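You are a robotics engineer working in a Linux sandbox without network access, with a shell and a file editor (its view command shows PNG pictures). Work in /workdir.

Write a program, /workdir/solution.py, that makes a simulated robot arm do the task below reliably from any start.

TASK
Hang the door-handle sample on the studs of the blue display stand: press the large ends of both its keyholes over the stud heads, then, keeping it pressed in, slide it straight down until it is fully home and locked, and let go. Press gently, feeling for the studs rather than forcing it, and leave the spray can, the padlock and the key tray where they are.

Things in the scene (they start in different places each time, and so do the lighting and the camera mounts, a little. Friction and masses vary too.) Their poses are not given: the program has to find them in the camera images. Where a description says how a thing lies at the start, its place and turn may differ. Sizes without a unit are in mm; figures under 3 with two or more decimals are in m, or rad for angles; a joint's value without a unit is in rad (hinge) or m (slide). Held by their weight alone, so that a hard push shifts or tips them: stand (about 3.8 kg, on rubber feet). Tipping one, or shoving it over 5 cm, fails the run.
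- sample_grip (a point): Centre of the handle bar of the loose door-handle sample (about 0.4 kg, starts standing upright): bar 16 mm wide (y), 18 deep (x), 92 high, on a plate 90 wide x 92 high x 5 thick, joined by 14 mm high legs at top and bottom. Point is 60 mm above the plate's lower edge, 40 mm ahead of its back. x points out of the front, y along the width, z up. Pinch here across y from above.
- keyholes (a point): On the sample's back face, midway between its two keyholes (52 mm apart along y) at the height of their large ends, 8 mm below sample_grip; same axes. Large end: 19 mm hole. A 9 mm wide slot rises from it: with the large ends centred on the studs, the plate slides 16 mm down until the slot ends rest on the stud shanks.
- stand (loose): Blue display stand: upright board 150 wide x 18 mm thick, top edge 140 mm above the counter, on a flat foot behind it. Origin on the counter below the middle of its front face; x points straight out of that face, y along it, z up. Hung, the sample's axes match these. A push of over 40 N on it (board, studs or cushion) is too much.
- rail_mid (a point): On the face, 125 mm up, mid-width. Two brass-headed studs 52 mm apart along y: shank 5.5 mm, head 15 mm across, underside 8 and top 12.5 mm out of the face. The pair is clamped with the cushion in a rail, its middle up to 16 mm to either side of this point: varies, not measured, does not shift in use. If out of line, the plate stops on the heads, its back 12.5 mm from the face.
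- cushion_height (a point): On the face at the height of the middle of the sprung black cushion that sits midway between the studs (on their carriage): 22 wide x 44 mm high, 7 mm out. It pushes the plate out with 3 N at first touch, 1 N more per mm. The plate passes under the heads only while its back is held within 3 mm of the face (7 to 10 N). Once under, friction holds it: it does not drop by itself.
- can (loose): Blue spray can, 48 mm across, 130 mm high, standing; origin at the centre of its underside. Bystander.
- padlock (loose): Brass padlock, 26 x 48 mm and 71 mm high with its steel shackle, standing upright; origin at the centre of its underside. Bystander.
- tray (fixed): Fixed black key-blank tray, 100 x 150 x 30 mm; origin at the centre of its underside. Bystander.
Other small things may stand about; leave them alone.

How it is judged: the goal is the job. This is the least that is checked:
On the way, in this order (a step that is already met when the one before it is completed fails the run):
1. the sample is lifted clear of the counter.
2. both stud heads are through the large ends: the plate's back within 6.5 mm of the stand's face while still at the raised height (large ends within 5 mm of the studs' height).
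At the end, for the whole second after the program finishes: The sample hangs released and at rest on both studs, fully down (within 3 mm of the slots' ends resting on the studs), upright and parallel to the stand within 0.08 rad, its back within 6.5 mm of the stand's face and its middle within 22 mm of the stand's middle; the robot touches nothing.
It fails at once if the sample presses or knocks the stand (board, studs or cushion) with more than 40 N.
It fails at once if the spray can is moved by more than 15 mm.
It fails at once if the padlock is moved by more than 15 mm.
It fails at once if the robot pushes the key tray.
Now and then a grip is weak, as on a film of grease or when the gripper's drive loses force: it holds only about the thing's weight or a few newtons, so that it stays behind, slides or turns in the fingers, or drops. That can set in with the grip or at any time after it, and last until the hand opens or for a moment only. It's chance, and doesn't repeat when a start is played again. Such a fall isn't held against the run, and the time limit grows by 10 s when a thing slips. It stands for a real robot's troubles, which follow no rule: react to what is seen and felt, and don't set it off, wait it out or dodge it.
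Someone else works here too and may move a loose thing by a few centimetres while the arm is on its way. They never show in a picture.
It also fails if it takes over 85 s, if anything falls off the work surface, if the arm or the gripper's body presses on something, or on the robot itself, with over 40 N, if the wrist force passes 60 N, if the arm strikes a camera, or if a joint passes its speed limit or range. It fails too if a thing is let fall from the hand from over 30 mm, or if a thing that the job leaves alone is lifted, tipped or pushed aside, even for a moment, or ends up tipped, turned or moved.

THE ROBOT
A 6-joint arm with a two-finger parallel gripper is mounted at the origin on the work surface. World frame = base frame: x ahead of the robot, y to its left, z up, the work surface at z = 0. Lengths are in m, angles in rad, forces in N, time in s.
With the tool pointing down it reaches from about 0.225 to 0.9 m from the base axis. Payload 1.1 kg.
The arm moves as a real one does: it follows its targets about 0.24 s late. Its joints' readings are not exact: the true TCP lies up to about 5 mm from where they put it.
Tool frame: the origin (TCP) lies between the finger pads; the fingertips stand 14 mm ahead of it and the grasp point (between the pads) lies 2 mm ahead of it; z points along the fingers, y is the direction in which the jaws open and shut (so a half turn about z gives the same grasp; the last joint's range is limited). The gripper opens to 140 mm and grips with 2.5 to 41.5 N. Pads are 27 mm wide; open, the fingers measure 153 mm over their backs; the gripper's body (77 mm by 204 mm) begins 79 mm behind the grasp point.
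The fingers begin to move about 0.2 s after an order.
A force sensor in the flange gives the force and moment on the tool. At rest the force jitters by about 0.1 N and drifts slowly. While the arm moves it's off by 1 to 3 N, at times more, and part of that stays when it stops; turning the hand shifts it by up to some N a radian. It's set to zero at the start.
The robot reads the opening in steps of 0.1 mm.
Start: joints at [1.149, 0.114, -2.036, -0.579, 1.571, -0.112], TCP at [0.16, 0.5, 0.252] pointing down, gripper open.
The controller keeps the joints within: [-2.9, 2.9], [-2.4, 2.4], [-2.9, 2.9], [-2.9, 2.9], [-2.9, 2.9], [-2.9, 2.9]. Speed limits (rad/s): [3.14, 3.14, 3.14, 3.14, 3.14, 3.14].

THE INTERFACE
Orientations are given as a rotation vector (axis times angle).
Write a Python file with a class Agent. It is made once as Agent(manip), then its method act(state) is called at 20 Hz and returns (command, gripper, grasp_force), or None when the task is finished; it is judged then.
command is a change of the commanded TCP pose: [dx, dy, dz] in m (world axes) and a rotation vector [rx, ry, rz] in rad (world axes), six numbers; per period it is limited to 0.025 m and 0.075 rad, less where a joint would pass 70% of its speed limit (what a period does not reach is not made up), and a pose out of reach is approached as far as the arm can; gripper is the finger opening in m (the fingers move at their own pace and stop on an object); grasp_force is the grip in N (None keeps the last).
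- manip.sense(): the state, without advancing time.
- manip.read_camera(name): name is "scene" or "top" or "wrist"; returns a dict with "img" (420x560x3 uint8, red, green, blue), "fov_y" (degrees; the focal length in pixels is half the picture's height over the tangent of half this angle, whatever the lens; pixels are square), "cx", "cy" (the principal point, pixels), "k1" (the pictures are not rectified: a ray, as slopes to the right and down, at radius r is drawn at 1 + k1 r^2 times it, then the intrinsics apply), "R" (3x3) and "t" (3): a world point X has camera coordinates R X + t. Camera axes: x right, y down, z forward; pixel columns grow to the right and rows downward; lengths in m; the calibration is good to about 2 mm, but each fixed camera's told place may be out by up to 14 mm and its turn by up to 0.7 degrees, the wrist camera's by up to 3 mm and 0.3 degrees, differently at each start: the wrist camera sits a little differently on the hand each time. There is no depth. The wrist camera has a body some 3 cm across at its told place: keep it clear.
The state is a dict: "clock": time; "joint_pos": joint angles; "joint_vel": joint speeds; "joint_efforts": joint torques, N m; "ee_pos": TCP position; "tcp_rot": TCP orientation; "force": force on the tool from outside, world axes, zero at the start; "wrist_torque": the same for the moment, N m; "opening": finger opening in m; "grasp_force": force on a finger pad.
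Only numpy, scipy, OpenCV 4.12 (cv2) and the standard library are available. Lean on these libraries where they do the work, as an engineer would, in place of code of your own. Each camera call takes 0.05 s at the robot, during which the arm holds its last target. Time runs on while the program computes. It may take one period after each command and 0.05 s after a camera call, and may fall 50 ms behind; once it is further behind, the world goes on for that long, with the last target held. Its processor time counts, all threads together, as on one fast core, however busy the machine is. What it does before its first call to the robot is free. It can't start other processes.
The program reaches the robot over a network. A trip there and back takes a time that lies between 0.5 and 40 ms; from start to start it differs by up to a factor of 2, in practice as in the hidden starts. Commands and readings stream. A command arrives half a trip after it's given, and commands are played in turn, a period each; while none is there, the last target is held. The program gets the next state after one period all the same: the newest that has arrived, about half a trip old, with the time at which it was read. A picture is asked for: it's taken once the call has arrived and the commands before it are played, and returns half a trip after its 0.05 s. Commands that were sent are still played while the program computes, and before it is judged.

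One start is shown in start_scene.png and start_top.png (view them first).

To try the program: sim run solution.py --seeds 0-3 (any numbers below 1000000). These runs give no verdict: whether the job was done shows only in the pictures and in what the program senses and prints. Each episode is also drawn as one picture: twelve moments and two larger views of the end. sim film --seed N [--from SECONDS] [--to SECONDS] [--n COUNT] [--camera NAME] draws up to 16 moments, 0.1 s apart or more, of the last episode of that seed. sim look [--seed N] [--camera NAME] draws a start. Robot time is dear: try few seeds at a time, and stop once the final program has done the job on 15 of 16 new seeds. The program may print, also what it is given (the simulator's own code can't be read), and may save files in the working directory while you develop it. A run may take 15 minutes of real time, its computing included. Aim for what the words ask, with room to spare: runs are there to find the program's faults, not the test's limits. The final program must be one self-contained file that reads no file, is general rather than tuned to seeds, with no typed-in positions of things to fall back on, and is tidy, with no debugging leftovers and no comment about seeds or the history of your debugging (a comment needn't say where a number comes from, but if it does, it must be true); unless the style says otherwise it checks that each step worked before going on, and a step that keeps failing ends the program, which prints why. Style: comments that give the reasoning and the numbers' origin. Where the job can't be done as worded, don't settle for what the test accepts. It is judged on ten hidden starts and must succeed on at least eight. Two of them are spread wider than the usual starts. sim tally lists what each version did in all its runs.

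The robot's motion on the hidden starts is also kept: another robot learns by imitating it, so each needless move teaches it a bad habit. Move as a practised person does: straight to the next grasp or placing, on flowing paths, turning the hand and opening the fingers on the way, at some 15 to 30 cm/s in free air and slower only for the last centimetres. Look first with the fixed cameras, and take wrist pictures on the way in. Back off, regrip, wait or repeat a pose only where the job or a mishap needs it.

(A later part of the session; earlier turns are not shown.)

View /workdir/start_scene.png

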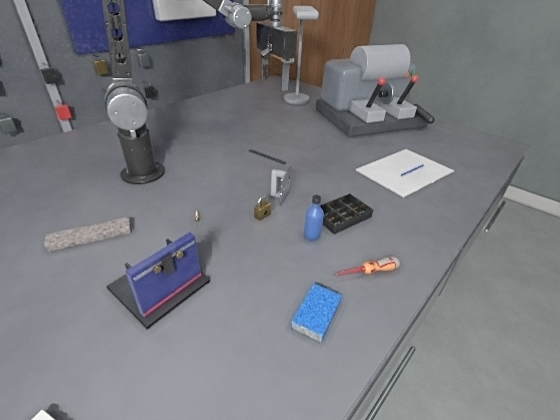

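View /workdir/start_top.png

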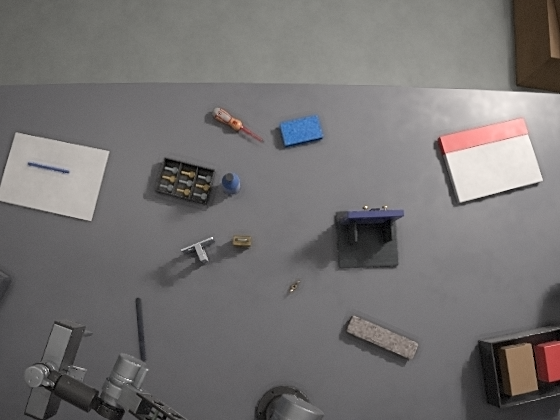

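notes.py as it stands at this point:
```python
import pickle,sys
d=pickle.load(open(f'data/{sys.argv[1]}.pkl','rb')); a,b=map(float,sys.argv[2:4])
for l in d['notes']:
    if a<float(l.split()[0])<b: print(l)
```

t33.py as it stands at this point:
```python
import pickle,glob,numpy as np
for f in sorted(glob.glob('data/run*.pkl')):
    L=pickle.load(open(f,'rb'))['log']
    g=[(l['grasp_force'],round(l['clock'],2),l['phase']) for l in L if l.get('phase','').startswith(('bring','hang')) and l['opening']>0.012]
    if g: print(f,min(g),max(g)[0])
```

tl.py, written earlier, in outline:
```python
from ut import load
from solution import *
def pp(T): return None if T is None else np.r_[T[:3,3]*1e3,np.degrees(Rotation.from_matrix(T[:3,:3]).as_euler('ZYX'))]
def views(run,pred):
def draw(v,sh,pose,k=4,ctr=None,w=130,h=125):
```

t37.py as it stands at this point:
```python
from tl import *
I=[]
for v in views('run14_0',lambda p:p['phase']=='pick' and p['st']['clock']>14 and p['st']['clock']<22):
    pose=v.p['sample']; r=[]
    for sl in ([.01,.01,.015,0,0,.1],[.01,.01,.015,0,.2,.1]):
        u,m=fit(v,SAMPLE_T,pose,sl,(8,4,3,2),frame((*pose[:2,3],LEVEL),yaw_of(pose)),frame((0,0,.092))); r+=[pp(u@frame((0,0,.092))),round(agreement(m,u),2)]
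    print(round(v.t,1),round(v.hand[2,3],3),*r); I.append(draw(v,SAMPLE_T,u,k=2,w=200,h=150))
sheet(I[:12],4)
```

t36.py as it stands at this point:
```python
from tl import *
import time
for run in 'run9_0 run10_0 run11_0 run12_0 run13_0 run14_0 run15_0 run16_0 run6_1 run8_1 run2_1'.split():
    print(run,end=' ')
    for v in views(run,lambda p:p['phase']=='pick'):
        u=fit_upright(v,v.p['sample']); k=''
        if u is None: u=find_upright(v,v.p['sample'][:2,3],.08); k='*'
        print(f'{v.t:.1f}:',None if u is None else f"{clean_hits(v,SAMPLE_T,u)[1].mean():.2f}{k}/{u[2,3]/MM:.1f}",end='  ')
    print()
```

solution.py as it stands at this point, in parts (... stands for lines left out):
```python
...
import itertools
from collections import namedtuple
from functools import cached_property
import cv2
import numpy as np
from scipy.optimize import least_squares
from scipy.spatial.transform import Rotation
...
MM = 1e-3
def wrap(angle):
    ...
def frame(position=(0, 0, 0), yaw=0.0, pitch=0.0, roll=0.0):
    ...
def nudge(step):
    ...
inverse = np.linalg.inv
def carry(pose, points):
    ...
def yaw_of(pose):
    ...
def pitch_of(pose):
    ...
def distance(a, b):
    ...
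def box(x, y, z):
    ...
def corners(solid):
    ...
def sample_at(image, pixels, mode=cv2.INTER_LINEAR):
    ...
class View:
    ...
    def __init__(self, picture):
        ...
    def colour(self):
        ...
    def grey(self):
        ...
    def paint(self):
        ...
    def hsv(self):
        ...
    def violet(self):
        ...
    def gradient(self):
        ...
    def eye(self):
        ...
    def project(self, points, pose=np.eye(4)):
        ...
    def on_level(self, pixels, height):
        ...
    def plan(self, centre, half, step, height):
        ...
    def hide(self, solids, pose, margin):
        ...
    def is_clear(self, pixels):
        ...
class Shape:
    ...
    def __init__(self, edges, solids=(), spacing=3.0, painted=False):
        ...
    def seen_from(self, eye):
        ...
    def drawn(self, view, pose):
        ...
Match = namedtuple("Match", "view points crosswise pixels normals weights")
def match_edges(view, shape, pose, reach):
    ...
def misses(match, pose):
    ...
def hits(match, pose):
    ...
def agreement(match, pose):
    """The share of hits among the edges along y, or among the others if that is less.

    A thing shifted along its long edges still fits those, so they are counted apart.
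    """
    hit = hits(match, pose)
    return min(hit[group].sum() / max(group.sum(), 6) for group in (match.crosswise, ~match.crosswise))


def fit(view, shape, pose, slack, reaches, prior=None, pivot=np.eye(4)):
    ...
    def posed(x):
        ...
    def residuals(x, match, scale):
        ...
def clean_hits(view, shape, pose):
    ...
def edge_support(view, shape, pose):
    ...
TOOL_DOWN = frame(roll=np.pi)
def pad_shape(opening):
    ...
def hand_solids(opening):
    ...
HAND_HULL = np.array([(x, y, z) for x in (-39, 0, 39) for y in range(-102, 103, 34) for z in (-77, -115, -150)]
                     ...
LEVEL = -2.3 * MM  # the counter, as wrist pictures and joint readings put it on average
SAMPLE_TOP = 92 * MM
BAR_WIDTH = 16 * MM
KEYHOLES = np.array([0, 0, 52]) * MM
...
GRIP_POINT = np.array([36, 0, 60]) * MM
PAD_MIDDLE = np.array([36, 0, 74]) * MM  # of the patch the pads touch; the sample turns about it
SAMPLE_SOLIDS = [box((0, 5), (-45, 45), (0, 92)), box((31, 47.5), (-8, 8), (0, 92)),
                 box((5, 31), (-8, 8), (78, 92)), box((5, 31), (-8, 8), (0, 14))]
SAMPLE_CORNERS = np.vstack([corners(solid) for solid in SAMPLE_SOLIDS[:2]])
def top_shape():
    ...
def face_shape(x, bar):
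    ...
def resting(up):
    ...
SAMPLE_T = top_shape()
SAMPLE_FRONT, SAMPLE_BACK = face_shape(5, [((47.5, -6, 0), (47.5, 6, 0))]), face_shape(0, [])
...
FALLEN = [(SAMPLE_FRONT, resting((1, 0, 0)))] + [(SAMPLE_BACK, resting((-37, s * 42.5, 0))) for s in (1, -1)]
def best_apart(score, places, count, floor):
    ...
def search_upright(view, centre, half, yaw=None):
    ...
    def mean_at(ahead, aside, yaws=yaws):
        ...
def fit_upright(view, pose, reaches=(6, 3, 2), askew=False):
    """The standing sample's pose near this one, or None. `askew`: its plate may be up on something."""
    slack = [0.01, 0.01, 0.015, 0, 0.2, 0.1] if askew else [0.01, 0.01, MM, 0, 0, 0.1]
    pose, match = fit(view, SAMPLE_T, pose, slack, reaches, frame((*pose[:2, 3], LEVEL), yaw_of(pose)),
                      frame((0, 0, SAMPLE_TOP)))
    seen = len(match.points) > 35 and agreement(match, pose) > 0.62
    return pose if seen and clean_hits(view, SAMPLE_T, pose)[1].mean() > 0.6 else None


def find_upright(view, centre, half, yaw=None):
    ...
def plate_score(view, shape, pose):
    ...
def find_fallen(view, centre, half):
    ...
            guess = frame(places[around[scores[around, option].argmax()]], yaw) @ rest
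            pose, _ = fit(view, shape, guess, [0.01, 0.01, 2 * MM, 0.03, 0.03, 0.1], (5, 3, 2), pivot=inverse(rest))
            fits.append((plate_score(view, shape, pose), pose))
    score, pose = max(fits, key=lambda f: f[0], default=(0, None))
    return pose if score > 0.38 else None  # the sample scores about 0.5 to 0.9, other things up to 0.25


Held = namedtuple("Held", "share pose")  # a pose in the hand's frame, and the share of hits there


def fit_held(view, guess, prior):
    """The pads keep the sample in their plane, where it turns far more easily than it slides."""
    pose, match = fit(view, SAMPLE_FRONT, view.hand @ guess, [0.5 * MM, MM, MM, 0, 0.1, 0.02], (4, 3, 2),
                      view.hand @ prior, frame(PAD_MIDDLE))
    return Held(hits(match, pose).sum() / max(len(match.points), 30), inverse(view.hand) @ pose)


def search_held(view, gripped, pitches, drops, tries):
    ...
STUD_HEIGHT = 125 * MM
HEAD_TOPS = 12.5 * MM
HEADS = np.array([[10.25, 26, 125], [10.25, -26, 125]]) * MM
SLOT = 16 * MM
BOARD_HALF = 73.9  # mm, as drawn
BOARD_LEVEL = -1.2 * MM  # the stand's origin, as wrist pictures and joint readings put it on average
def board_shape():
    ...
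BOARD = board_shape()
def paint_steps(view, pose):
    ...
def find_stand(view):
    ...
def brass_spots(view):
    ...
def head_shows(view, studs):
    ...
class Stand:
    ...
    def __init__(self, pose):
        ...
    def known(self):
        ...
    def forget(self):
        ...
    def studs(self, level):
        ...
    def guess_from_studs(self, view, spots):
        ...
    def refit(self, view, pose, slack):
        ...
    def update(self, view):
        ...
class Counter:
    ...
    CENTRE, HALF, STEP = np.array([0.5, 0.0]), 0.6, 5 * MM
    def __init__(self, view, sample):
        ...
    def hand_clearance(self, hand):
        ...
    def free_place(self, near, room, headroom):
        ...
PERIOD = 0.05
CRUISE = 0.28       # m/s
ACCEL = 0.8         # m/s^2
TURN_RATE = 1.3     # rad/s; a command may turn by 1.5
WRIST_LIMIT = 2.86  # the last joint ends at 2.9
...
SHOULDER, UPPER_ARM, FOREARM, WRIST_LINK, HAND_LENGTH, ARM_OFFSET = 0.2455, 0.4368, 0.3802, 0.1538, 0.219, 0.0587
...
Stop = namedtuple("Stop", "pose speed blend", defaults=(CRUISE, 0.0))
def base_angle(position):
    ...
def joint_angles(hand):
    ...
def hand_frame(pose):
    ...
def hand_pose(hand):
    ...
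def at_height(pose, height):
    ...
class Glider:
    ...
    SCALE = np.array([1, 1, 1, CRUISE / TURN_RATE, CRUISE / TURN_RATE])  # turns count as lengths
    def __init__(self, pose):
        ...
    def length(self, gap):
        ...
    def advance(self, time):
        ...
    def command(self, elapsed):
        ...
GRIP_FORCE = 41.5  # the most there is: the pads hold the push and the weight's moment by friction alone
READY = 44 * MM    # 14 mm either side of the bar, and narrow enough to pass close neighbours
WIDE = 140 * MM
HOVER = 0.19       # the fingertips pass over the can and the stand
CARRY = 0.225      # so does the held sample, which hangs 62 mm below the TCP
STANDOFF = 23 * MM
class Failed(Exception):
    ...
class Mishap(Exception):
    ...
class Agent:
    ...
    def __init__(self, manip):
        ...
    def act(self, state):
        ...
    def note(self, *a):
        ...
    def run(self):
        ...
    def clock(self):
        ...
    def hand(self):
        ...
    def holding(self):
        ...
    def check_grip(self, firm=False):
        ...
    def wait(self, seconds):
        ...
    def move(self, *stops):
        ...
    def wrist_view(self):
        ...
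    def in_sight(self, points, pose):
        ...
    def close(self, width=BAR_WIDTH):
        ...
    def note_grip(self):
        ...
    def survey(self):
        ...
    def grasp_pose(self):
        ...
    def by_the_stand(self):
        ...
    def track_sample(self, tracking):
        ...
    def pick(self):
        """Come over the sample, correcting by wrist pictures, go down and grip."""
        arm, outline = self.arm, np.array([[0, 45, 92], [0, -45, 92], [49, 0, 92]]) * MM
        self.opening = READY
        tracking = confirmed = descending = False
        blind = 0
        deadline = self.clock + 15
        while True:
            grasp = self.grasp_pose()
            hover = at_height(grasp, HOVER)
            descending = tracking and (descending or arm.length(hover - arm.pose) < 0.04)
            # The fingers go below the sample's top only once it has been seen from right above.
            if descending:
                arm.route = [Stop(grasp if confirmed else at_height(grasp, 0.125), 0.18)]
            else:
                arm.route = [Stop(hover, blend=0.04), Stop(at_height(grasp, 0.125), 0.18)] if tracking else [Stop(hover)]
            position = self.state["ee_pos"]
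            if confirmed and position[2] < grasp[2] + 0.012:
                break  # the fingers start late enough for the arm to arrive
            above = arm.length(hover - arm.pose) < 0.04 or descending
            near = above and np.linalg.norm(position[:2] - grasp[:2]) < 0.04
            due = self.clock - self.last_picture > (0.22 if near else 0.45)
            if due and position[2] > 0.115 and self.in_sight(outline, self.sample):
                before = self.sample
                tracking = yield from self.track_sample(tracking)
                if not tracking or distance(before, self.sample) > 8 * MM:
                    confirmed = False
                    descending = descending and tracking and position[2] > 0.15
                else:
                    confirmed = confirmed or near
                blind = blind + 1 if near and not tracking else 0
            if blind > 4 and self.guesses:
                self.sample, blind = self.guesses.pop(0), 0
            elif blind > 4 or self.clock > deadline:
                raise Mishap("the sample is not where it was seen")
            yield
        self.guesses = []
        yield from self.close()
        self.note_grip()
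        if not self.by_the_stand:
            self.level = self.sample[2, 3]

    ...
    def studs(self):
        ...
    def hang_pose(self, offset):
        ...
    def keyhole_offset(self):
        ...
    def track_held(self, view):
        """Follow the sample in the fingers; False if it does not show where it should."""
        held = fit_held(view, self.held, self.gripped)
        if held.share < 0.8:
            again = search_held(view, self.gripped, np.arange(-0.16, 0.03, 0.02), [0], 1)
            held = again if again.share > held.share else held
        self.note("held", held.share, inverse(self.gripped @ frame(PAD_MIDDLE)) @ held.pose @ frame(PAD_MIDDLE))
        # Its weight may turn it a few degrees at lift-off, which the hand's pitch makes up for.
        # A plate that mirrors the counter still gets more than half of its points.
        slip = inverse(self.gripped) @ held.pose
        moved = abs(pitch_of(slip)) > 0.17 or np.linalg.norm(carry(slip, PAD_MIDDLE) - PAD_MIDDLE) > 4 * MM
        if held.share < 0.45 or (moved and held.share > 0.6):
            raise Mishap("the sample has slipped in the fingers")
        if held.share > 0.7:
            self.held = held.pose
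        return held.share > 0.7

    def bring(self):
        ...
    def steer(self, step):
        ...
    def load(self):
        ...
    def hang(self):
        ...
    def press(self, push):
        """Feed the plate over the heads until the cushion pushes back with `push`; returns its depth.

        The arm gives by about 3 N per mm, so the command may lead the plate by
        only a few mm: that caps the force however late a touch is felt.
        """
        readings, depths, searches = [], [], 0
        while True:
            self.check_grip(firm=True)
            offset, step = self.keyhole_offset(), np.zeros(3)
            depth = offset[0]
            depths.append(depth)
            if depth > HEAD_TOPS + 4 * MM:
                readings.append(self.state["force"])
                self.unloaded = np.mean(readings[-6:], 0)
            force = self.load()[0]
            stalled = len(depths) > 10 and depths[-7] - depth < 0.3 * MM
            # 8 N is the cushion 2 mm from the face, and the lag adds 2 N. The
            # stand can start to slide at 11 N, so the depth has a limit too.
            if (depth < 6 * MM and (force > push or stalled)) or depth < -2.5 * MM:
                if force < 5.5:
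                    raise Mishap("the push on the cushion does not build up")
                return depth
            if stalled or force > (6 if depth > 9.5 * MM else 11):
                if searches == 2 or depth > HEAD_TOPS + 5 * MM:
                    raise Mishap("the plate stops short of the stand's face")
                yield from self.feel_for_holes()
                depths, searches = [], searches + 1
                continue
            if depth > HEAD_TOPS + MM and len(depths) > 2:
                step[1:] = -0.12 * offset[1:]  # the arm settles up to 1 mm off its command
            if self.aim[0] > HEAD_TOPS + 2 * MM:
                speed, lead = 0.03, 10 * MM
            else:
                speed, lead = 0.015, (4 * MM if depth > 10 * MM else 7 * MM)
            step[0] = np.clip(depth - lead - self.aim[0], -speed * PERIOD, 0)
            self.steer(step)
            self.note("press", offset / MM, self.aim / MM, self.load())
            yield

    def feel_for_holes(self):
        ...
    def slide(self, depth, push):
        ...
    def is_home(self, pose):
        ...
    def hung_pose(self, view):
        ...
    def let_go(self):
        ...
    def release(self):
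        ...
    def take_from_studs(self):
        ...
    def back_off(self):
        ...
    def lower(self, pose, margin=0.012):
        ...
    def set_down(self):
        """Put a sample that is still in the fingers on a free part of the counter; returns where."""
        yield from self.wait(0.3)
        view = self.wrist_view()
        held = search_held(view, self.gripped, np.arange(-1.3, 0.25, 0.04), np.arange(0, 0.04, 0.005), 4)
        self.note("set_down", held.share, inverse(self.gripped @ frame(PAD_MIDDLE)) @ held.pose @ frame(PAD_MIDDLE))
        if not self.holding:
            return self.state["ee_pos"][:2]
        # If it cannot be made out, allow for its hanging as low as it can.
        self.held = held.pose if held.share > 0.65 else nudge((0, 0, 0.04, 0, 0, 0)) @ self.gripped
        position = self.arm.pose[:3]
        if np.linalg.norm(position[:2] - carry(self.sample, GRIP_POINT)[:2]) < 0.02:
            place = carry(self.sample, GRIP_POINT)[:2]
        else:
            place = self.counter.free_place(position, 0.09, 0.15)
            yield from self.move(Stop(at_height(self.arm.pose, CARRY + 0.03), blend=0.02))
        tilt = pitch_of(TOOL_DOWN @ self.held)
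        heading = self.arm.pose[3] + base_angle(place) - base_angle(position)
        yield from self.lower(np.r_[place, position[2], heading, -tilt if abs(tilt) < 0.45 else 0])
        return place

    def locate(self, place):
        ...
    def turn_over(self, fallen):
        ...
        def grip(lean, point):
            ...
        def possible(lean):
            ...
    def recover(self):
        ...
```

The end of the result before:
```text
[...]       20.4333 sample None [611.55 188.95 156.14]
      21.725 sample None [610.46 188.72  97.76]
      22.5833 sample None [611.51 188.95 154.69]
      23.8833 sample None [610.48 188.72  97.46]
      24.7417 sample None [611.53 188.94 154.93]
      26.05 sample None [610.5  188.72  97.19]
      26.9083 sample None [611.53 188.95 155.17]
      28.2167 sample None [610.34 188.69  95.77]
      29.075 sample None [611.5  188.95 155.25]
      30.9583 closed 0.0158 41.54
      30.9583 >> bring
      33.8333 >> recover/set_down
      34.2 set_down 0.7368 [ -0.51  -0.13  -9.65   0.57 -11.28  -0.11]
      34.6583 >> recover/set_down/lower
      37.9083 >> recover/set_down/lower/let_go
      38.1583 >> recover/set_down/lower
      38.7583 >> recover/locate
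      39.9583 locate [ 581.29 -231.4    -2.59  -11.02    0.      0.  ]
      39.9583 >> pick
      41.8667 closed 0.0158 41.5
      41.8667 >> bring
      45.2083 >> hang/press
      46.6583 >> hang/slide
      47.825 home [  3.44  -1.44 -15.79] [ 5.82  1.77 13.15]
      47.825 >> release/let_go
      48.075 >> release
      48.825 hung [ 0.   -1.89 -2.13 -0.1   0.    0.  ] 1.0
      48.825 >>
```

```bash
cd /workdir && python3 notes.py run17_0 8.1 10.3; python3 notes.py run19_0 4 8.6 | grep held; python3 notes.py run2_2 29 34; python3 t33.py | grep -E "run2_2|run1[789]|run20"; cat > t37.py <<'E'
from tl import *
I=[]
for v in views('run2_2',lambda p:p['phase']=='pick' and 2.5<p['st']['clock']<7):
    pose=v.p['sample']
    u,m=fit(v,SAMPLE_T,pose,[.01,.01,.001,0,0,.1],(6,3,2),frame((*pose[:2,3],LEVEL),yaw_of(pose)))
    print(round(v.t,1),round(v.hand[2,3],3),pp(u),len(m.points),agreement(m,u),clean_hits(v,SAMPLE_T,u)[1].mean()); I.append(draw(v,SAMPLE_T,u,k=2,w=200,h=150))
sheet(I[:12],4)
E
python3 t37.py
```

View /workdir/m1.png

```text
8.1583 press [23.32  0.55  1.34] [21.82  0.55  1.34] [0. 0. 0.]
8.1583 >> hang/press
8.2083 press [23.33  0.58  1.32] [20.32  0.55  1.34] [-0.03 -0.03 -0.06]
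8.2583 press [23.34  0.61  1.31] [18.82  0.48  1.18] [-0.08  0.01 -0.05]
8.3083 press [23.24  0.63  1.17] [17.32  0.4   1.04] [ 0.17 -0.13  0.26]
8.3583 press [22.77  0.81  0.61] [15.82  0.3   0.97] [-0.12 -0.16 -0.3 ]
8.4083 press [21.8   1.17 -0.06] [14.32  0.16  0.97] [ 0.27  0.26 -0.8 ]
8.4583 press [20.64  1.58 -0.43] [14.32 -0.03  1.02] [-0.47  0.35 -0.49]
8.5083 press [19.49  1.9  -0.41] [14.32 -0.26  1.07] [-0.2   0.44 -0.09]
8.5583 press [18.26  1.92 -0.18] [14.26 -0.49  1.1 ] [ 0.11 -0.11 -0.22]
8.6083 press [17.07  1.72  0.15] [13.51 -0.69  1.08] [ 0.01  0.08 -0.03]
8.6583 press [16.13  1.38  0.47] [12.76 -0.86  1.02] [-0.36  0.61  0.12]
8.7083 press [15.49  0.99  0.71] [12.01 -0.98  0.94] [ 0.57  0.76 -0.5 ]
8.7583 press [15.02  0.57  0.84] [11.26 -1.04  0.83] [-0.11  0.99 -0.66]
8.8083 press [14.51  0.21  0.86] [10.51 -1.07  0.73] [ 0.23  0.85 -0.15]
8.8583 press [13.89 -0.1   0.8 ] [ 9.89 -1.06  0.63] [ 0.64  0.6  -0.31]
8.9083 press [13.3  -0.41  0.81] [ 9.3  -1.06  0.63] [0.16 0.45 0.04]
8.9583 press [12.58 -0.67  0.79] [ 8.58 -1.06  0.63] [ 0.21  0.24 -0.34]
9.0083 press [11.8  -0.83  0.7 ] [ 7.83 -1.06  0.63] [ 0.55  0.19 -0.4 ]
9.0583 press [11.06 -0.93  0.6 ] [ 7.08 -1.06  0.63] [ 0.84 -0.1   0.03]
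9.1083 press [10.38 -1.    0.55] [ 6.38 -1.06  0.63] [ 0.57 -0.17  0.31]
9.1583 press [ 9.7  -1.03  0.51] [ 5.63 -1.06  0.63] [0.64 0.19 0.22]
9.2083 press [ 9.02 -1.05  0.51] [ 4.88 -1.06  0.63] [0.33 0.61 0.45]
9.2583 press [ 8.31 -1.05  0.5 ] [ 4.13 -1.06  0.63] [0.23 0.54 0.35]
9.3083 press [ 7.96 -1.02  0.67] [ 3.38 -1.06  0.63] [ 3.37 -0.14 -1.6 ]
9.3583 press [ 7.55 -0.97  0.77] [ 2.63 -1.06  0.63] [ 4.05 -0.5  -1.83]
9.4083 press [ 6.91 -0.96  0.78] [ 1.88 -1.06  0.63] [ 4.93 -0.77 -1.65]
9.4583 press [ 6.24 -0.95  0.8 ] [ 1.13 -1.06  0.63] [ 5.44 -0.61 -2.25]
9.5083 press [ 5.53 -0.95  0.83] [ 0.38 -1.06  0.63] [ 5.42 -0.67 -2.46]
9.5583 press [ 4.88 -0.95  0.87] [-0.37 -1.06  0.63] [ 6.37 -1.15 -2.87]
9.6083 press [ 4.25 -0.94  0.9 ] [-1.12 -1.06  0.63] [ 7.03 -1.28 -3.51]
9.6583 press [ 3.63 -0.94  0.93] [-1.87 -1.06  0.63] [ 7.59 -1.57 -3.89]
9.7083 slide [ 3.02 -0.92  0.97] [-1.9  -0.96 -0.53] [ 8.39 -1.82 -4.4 ]
9.7083 >> hang/slide
9.825 slide [ 1.58 -0.92  1.03] [-1.9  -0.87 -2.03] [ 9.66 -2.08 -4.98]
9.875 slide [ 1.23 -0.84  1.12] [-1.83 -0.79 -3.53] [11.88 -2.39 -5.34]
9.925 slide [ 1.23 -0.75  1.28] [-1.75 -0.71 -5.03] [12.27 -2.11 -5.23]
9.975 slide [ 1.24 -0.78  1.19] [-1.68 -0.64 -6.53] [11.77 -2.04 -4.  ]
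10.025 slide [ 1.32 -0.8   1.1 ] [-1.65 -0.56 -8.03] [10.56 -1.67 -2.33]
10.075 slide [ 1.43 -0.84  1.01] [-1.63 -0.47 -9.53] [ 9.87 -1.2  -0.68]
10.125 slide [ 1.72 -0.91  0.81] [ -1.66  -0.38 -11.03] [8.6  0.08 2.25]
10.175 slide [ 2.3  -0.98  0.63] [ -1.71  -0.28 -12.53] [7.99 0.43 4.16]
10.225 slide [ 2.69 -1.16  0.07] [ -1.76  -0.17 -14.03] [7.86 0.89 4.71]
10.275 slide [ 2.86 -1.27 -0.94] [ -1.81  -0.04 -15.53] [7.8  0.3  4.84]
4.4667 held 0.8769 [-0.65 -0.57 -0.12 -0.51  0.5  -0.  ]
4.9333 held 0.803 [-0.66 -0.77 -0.13 -0.85  0.6  -0.  ]
5.3917 held 0.5882 [-0.21 -0.72 -0.86 -1.15 -9.42  0.19]
5.85 held 0.5692 [-0.16  0.16 -0.1  -0.63  1.56 -0.01]
6.1167 held 0.4762 [-0.16  0.01 -0.11 -0.64  1.61 -0.01]
6.375 held 0.4603 [-0.06  0.21 -0.12 -0.56  1.71 -0.01]
6.6333 held 0.459 [-0.24 -0.55 -0.11 -0.66  2.01 -0.02]
6.9 held 0.4762 [-0.23 -0.44  0.02 -0.53  1.98 -0.01]
7.3583 held 0.5645 [-0.04  0.28 -0.01 -0.43  1.8  -0.01]
7.8167 held 0.6066 [ 0.07  0.3  -0.26 -0.6   1.98 -0.01]
8.0333 held 0.5789 [ 0.06 -0.34  0.14  0.73  1.32  0.01]
8.1917 held 0.5238 [-0.11  0.05 -0.08 -0.63  1.78 -0.01]
8.35 held 0.5238 [-0.    0.16 -0.2  -0.61  1.88 -0.01]
29.075 sample None [611.5  188.95 155.25]
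29.4333 sample [ 641.4   206.31   -2.25 -150.24    0.      0.  ] [610.57 188.75 189.08]
29.6833 sample [ 641.33  206.19   -2.21 -150.27    0.      0.  ] [610.09 188.65 189.8 ]
30.0583 sample [ 641.23  205.93   -2.24 -150.28    0.      0.  ] [611.22 188.9  151.43]
30.9583 closed 0.0158 41.54
30.9583 >> bring
31.4583 held 0.6707 [-0.38 -0.36  0.55  0.2   1.19  0.  ]
31.925 held 0.8082 [-0.75 -0.76  0.23 -0.68  1.39 -0.01]
32.3917 held 0.7534 [-0.75 -0.76  0.16 -0.84  1.45 -0.01]
32.85 held 0.8406 [-0.69 -0.39  0.65 -0.35  1.4  -0.  ]
33.3083 held 0.5778 [-0.16 -0.72 -0.3   0.21 -9.97 -0.04]
33.5667 held 0.6364 [-0.38 -0.6   0.18  0.2  -8.36 -0.03]
33.6833 stand True [ 421.05 -285.93   -0.97  -16.01   -0.01   -0.  ] 2.2958 [ 44.52 154.4   93.82]
33.8333 held 0.6222 [ -0.16  -0.85  -0.82  -0.3  -10.57   0.05]
33.8333 >> recover/set_down
data/run17_0.pkl (41.49146497249603, 9.88, 'hang/slide') 41.51094853878021
data/run18_0.pkl (41.49849236011505, 5.15, 'bring') 41.500868797302246
data/run19_0.pkl (2.453806959092617, 5.39, 'bring') 41.5100759267807
data/run20_0.pkl (2.9775459319353104, 10.88, 'hang/slide') 41.505078077316284
data/run2_2.pkl (41.386120319366455, 32.96, 'bring') 41.539993258193135
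3.0 0.197 [ 617.06  215.13   -2.34 -145.51    0.      0.  ] 67 0.3902439024390244 0.1791044776119403
3.3 0.171 [ 641.14  205.89   -2.37 -150.35    0.      0.  ] 61 0.7777777777777778 0.9016393442622951
3.6 0.137 [ 641.12  205.66   -2.11 -150.31    0.      0.  ] 65 0.5769230769230769 0.8
4.5 0.117 [ 641.48  206.11   -2.28 -150.34    0.      0.  ] 63 0.5416666666666666 0.7777777777777778
4.9 0.185 [ 641.4   206.3    -2.23 -150.25    0.      0.  ] 65 0.7307692307692307 0.8615384615384616
5.3 0.19 [ 641.33  206.21   -2.24 -150.28    0.      0.  ] 66 0.7692307692307693 0.8484848484848485
5.5 0.172 [ 641.22  205.93   -2.23 -150.28    0.      0.  ] 65 0.6538461538461539 0.8307692307692308
5.8 0.127 [ 641.08  205.44   -2.27 -150.41    0.      0.  ] 61 0.5 0.8032786885245902
6.7 0.121 [ 641.48  206.19   -2.29 -150.33    0.      0.  ] 63 0.5 0.7777777777777778
```

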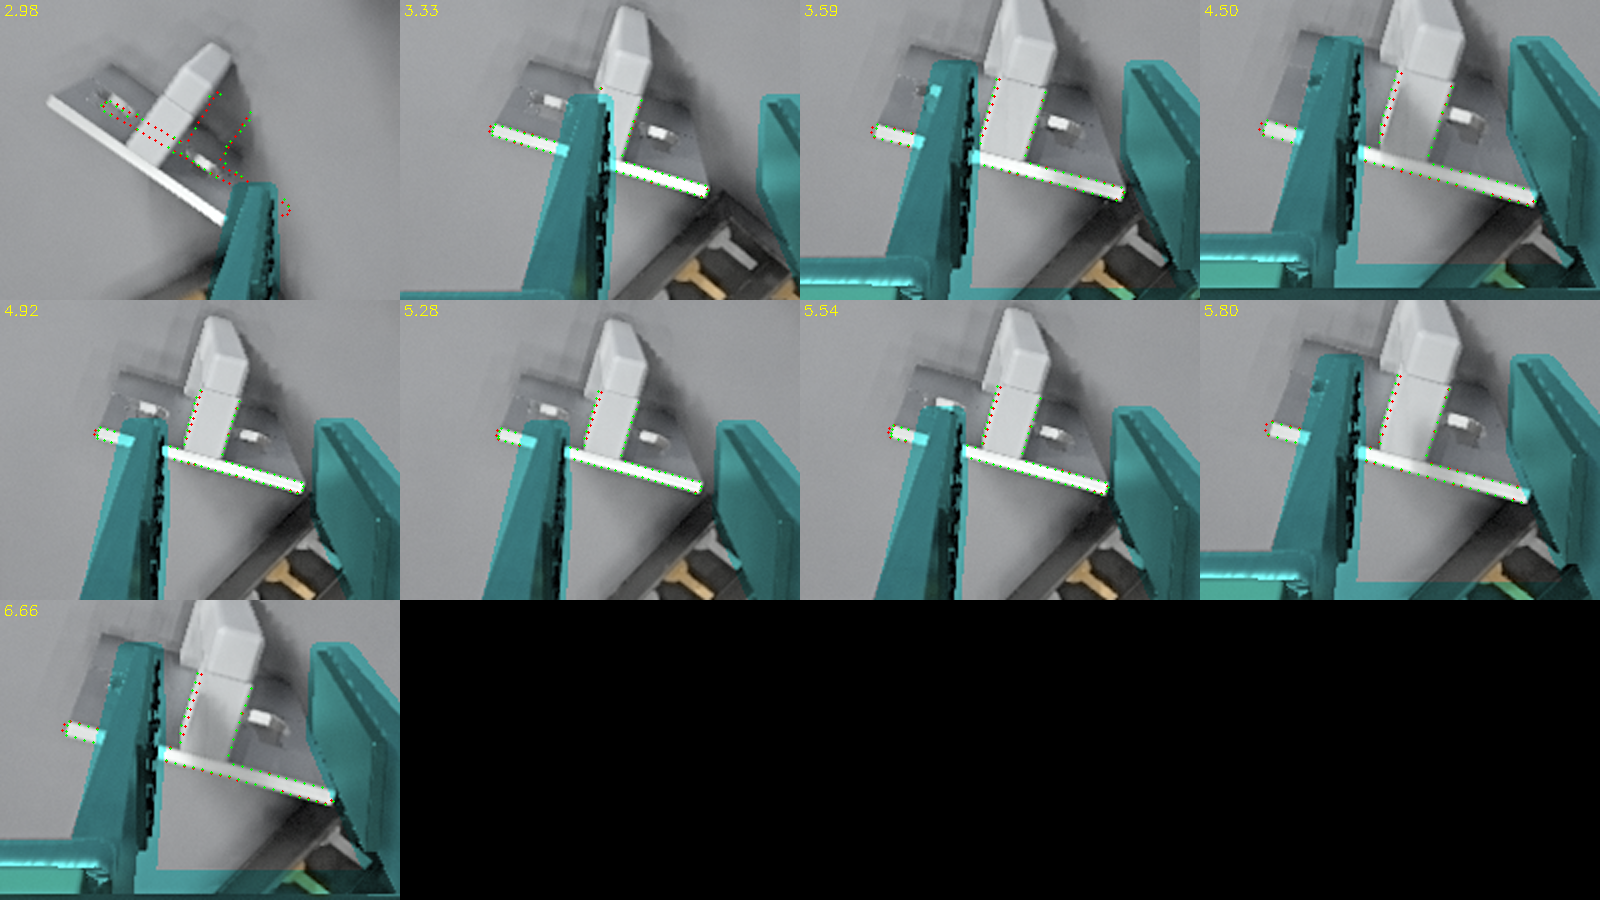

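```bash
cd /workdir && cat > t39.py <<'E'
from tl import *
for run in 'run9_0 run10_0 run11_0 run12_0 run13_0 run14_0 run15_1 run16_1 run17_0 run18_0 run19_0 run20_0 run2_2 run6_1 run8_1 run2_1'.split():
    print(run,end=' '); g=None;last=-9
    for v in views(run,lambda p:p['phase'].startswith('bring') and p['held'] is not None):
        if v.t-last>1.5: g=v.p['held']; print('|',end='')
        last=v.t
        h=fit_held(v,v.p['held'],g)
        if h.share<.8:
            a=search_held(v,g,np.arange(-0.16, 0.03, 0.02),[0],1); h=a if a.share>h.share else h
        c=clean_hits(v,SAMPLE_FRONT,v.hand@h.pose)[1]
        print(f'{h.share*100:.0f}/{c.sum()/max(len(c),30)*100:.0f}',end=' ')
    print()
E
python3 t39.py
```

```text
run9_0 |97/86 90/76 97/81 93/75 95/83 100/92 100/90 98/86 100/80 95/76 98/80 
run10_0 |68/56 |96/83 97/88 97/83 99/87 97/87 91/79 96/79 92/81 94/72 95/80 95/82 
run11_0 |97/88 99/87 96/86 100/88 97/82 93/71 88/76 93/73 94/76 94/73 90/68 85/70 98/77 92/76 84/63 98/77 94/74 93/72 93/73 95/74 89/69 89/75 86/72 
run12_0 |95/76 100/89 96/84 91/77 98/86 89/75 100/89 98/86 100/86 100/79 96/84 95/79 
run13_0 |95/64 43/28 |97/77 90/69 90/67 96/84 97/80 97/86 97/90 99/88 94/89 99/88 97/77 97/83 94/83 
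run14_0 |93/81 98/86 97/86 100/86 100/86 100/91 98/90 100/91 100/90 98/83 97/83 98/83 |23/15 |100/93 98/93 100/93 98/93 96/86 98/80 93/75 100/84 
run15_1 |97/89 94/79 88/66 91/75 93/81 94/75 92/78 95/81 99/88 92/70 94/73 97/88 99/90 |96/85 93/81 96/84 100/93 100/95 98/78 95/75 95/83 97/88 
run16_1 |92/81 97/89 97/83 42/26 |71/57 86/71 90/77 89/81 94/81 94/84 95/81 98/75 98/77 98/87 99/87 
run17_0 |82/53 82/72 95/81 99/82 95/80 96/81 93/76 96/81 94/84 92/85 
run18_0 |94/82 100/85 97/84 98/86 97/80 93/74 91/71 100/82 96/85 96/87 
run19_0 |88/85 80/71 59/52 57/15 48/23 46/31 46/31 48/29 56/29 61/31 58/39 52/33 52/35 |75/66 61/57 72/60 80/73 92/84 94/85 90/77 81/66 68/57 95/87 95/85 
run20_0 |96/87 95/83 85/70 49/39 90/82 93/80 95/63 90/69 93/72 99/87 |100/94 97/81 95/77 79/65 82/69 85/73 87/77 92/81 90/73 96/90 96/91 
run2_2 |67/59 81/64 75/60 84/67 58/48 64/54 62/48 |99/84 93/71 93/80 89/66 90/68 96/71 94/73 99/84 99/85 
run6_1 |86/73 56/44 65/57 90/79 99/87 94/80 91/78 98/85 98/86 |97/90 88/76 85/74 89/80 90/86 95/81 96/87 95/91 
run8_1 |71/65 67/61 67/57 |89/81 62/40 68/47 78/68 70/55 65/48 89/65 94/78 96/87 
run2_1 |79/62 82/63 84/74 72/66 85/76 89/80 |95/86 99/79 81/64 58/42 73/60 93/73 97/83 87/79 96/87 96/89 |73/65 76/68 61/48 |85/70 61/46 78/57 62/52 65/56 92/76 93/87 95/87
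```

```bash
cd /workdir && python3 - <<'E'
s=open('solution.py').read()
def rep(a,b,n=1):
    global s
    assert s.count(a)==n,(a,s.count(a)); s=s.replace(a,b)
rep('''    hit = hits(match, pose)
    return min(''','''    hit = hits(match, pose) * np.where(match.weights > 0.2, 1, 0.7)  # less for an edge that is bright on the wrong side
    return min(''')
rep('''    seen = len(match.points) > 35 and agreement(match, pose) > 0.62
''','''    # A flank of the handle may be as bright as its top, which loses half of the edges along x.
    seen = len(match.points) > 35 and agreement(match, pose) > 0.42
''')
rep('''    pose, match = fit(view, SAMPLE_FRONT, view.hand @ guess, [0.5 * MM, MM, MM, 0, 0.1, 0.02], (4, 3, 2),
                      view.hand @ prior, frame(PAD_MIDDLE))
    return Held(hits(match, pose).sum() / max(len(match.points), 30), inverse(view.hand) @ pose)
''','''    pose, _ = fit(view, SAMPLE_FRONT, view.hand @ guess, [0.5 * MM, MM, MM, 0, 0.1, 0.02], (4, 3, 2),
                  view.hand @ prior, frame(PAD_MIDDLE))
    hit = clean_hits(view, SAMPLE_FRONT, pose)[1]
    return Held(hit.sum() / max(len(hit), 30), inverse(view.hand) @ pose)
''')
rep('and the share of hits there','and the share of clean hits there')
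rep('if held.share < 0.8:','if held.share < 0.65:')
rep('''        # A plate that mirrors the counter still gets more than half of its points.
''','''        # The share is mostly above 0.6, and down to 0.4 where the plate mirrors the counter.
''')
rep('held.share < 0.45 or (moved and held.share > 0.6)','held.share < 0.33 or (moved and held.share > 0.45)')
rep('held.share > 0.7','held.share > 0.55',2)
rep('held.pose if held.share > 0.65 else','held.pose if held.share > 0.5 else')
rep('-0.12 * offset[1:]','-0.08 * offset[1:]')
rep('''            if due and position[2] > 0.115 and self.in_sight(outline, self.sample):
                before = self.sample
''','''            if due and position[2] > (lowest if confirmed else 0.115) and self.in_sight(outline, self.sample):
                before = self.sample
''')
rep('''                if not tracking or distance(before, self.sample) > 8 * MM:
                    confirmed = False
''','''                if confirmed and not tracking:
                    lowest = position[2] + 0.01  # in case it is only the view from here that is poor
                if not tracking or distance(before, self.sample) > 8 * MM:
                    confirmed = False
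''')
rep('''        blind = 0
        deadline = self.clock + 15''','''        blind, lowest = 0, 0.115
        deadline = self.clock + 15''')
open('solution.py','w').write(s)
E
python3 t36.py; cat > t40.py <<'E'
from tl import *
import time
I=[]
for run in 'run5_1 run11_1 run13_0 run14_0 run15_1 run19_0 run20_0 run2_2'.split():
    V=views(run,lambda p:p['held'] is not None); last=-9
    for v in V:
        if v.p['phase'].startswith('bring'):
            if v.t-last>1.5: g=v.p['held']
            last=v.t
        if v.p['phase'].endswith(('set_down','back_off')):
            t=time.process_time();h=search_held(v,g,np.arange(-1.3, 0.25, 0.04), np.arange(0, 0.04, 0.005), 4);t=time.process_time()-t
            print(run,v.t,round(t,2),h.share,pp(inverse(g@frame(PAD_MIDDLE))@h.pose@frame(PAD_MIDDLE))); I.append(draw(v,SAMPLE_FRONT,v.hand@h.pose,k=2,w=200,h=200,ctr=(290,230)))
sheet(I,4)
E
python3 t40.py
```

View /workdir/m1.png

```text
run9_0 2.1: 0.97*/-2.4  2.5: None  2.9: 0.94/-2.7  3.1: 0.98/-2.7  
run10_0 2.0: 1.00/-2.5  2.4: 0.97/-2.4  2.6: 1.00/-2.3  2.9: 0.96/-2.3  5.4: 0.96/-2.2  5.8: 0.99/-2.3  6.0: 1.00/-2.2  6.3: 0.98/-2.4  
run11_0 1.9: None  2.2: 1.00/-2.2  2.5: 1.00/-2.2  2.7: 0.98/-2.1  
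run12_0 2.4: 0.67/-2.2  2.7: 1.00/-2.2  3.0: 1.00/-2.1  3.2: 1.00/-2.6  
run13_0 2.2: 0.97*/-2.7  2.8: 0.99/-2.6  3.0: 1.00/-2.1  3.3: 1.00/-2.2  22.3: 0.97/-2.3  22.8: 0.95/-2.5  23.3: 0.95/-2.4  23.8: 0.94/-2.3  24.2: 0.94/-2.5  24.5: 0.94/-2.4  24.7: 0.96/-2.4  25.0: 1.00/-2.3  
run14_0 2.5: None  2.8: 1.00/-2.3  3.1: 0.96/-2.4  3.3: 1.00/-2.6  14.1: 1.00/-2.0  14.4: 0.94/-2.0  14.7: 0.73/-2.1  15.6: 0.76/-2.1  16.1: 1.00/-2.2  16.3: 0.74/-2.1  17.3: 0.78/-2.1  17.6: 0.72/-2.2  18.3: 0.82/-2.1  18.6: 0.90/-2.2  18.9: 0.89/-2.1  19.2: 0.73/-2.1  20.1: 0.73/-2.1  20.5: 0.98/-2.1  20.8: 0.89/-2.2  21.1: 0.94/-2.2  21.4: 0.76/-2.2  31.8: 0.93/-2.5  32.2: 0.96/-2.3  32.5: 1.00/-2.3  32.7: 1.00/-2.6  
run15_0 2.4: None  2.8: 0.61/-2.2  3.1: 1.00/-2.4  3.4: 1.00/-2.4  3.6: 0.98/-2.4  6.1: 0.95/-2.2  6.5: 0.94/-2.7  6.7: 1.00/-2.3  7.0: 1.00/-2.4  22.6: None  23.1: None  23.5: None  23.9: 0.61*/-2.3  24.4: None  24.8: None  
run16_0 1.5: 0.97*/-2.0  2.1: 0.85*/-2.4  2.4: 1.00/-2.4  2.7: 1.00/-2.4  
run6_1 1.4: 1.00*/-2.7  1.9: 0.96/-2.6  2.2: 0.95/-2.4  2.4: 0.93/-2.2  14.5: 0.94/-2.5  14.8: 0.94/-2.5  15.1: 1.00/-2.2  15.3: 1.00/-2.4  
run8_1 1.1: 0.82*/-2.1  1.5: 0.76/-2.4  1.8: 0.95*/-2.6  2.1: 0.97/-2.8  2.4: 0.98/-2.7  12.1: 0.94/-2.3  12.3: 0.96/-2.5  12.6: 0.98/-2.2  12.9: 0.98/-2.3  
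run2_1 2.5: 0.93*/-2.2  3.0: 0.94/-2.4  3.3: None  3.7: 0.68*/-2.3  4.0: 0.87*/-2.3  4.3: None  4.5: 0.93/-2.4  4.8: 0.89/-2.4  5.0: 0.95/-2.7  14.9: 0.93/-2.4  15.1: 0.94/-2.7  15.4: 0.98/-2.5  15.6: 1.00/-2.6  26.6: 0.91/-2.7  26.9: 0.93/-2.7  27.2: 0.98/-2.5  27.4: 0.98/-2.6  37.4: 0.93/-2.4  37.6: 0.91/-2.7  37.9: 0.96/-2.5  38.1: 0.93/-2.4  
run5_1 6.1833 0.35 0.7083333333333334 [ -1.52  -0.09  -8.98  -0.49 -42.67   0.32]
run5_1 37.2583 0.39 0.5833333333333334 [-0.26  0.87  0.73 -0.5  11.07 -0.1 ]
run5_1 59.9417 0.37 0.6956521739130435 [-0.3   0.98  0.86  0.06 12.95  0.01]
run11_1 5.1333 0.37 0.6984126984126984 [ -1.58  -0.57 -18.73   0.12 -47.57  -0.09]
run13_0 5.4167 0.37 0.3274336283185841 [  0.19  -0.85 -35.51   0.06 -19.17  -0.02]
run14_0 23.3583 0.36 0.8653846153846154 [-0.25  0.52  0.71  0.47 16.59  0.12]
run15_1 12.925 0.36 0.8434782608695652 [  1.72   0.19  -2.29  -0.5  -35.47   0.3 ]
run19_0 8.7667 0.27 0.792 [ -2.39  -0.24 -18.76   0.15 -50.58  -0.11]
run20_0 13.0333 0.25 0.3047619047619048 [ -0.08   0.33  -9.75  -0.54 -21.36   0.2 ]
run2_2 34.2 0.36 0.5833333333333334 [ -0.51  -0.13  -9.65   0.57 -11.28  -0.11]
```

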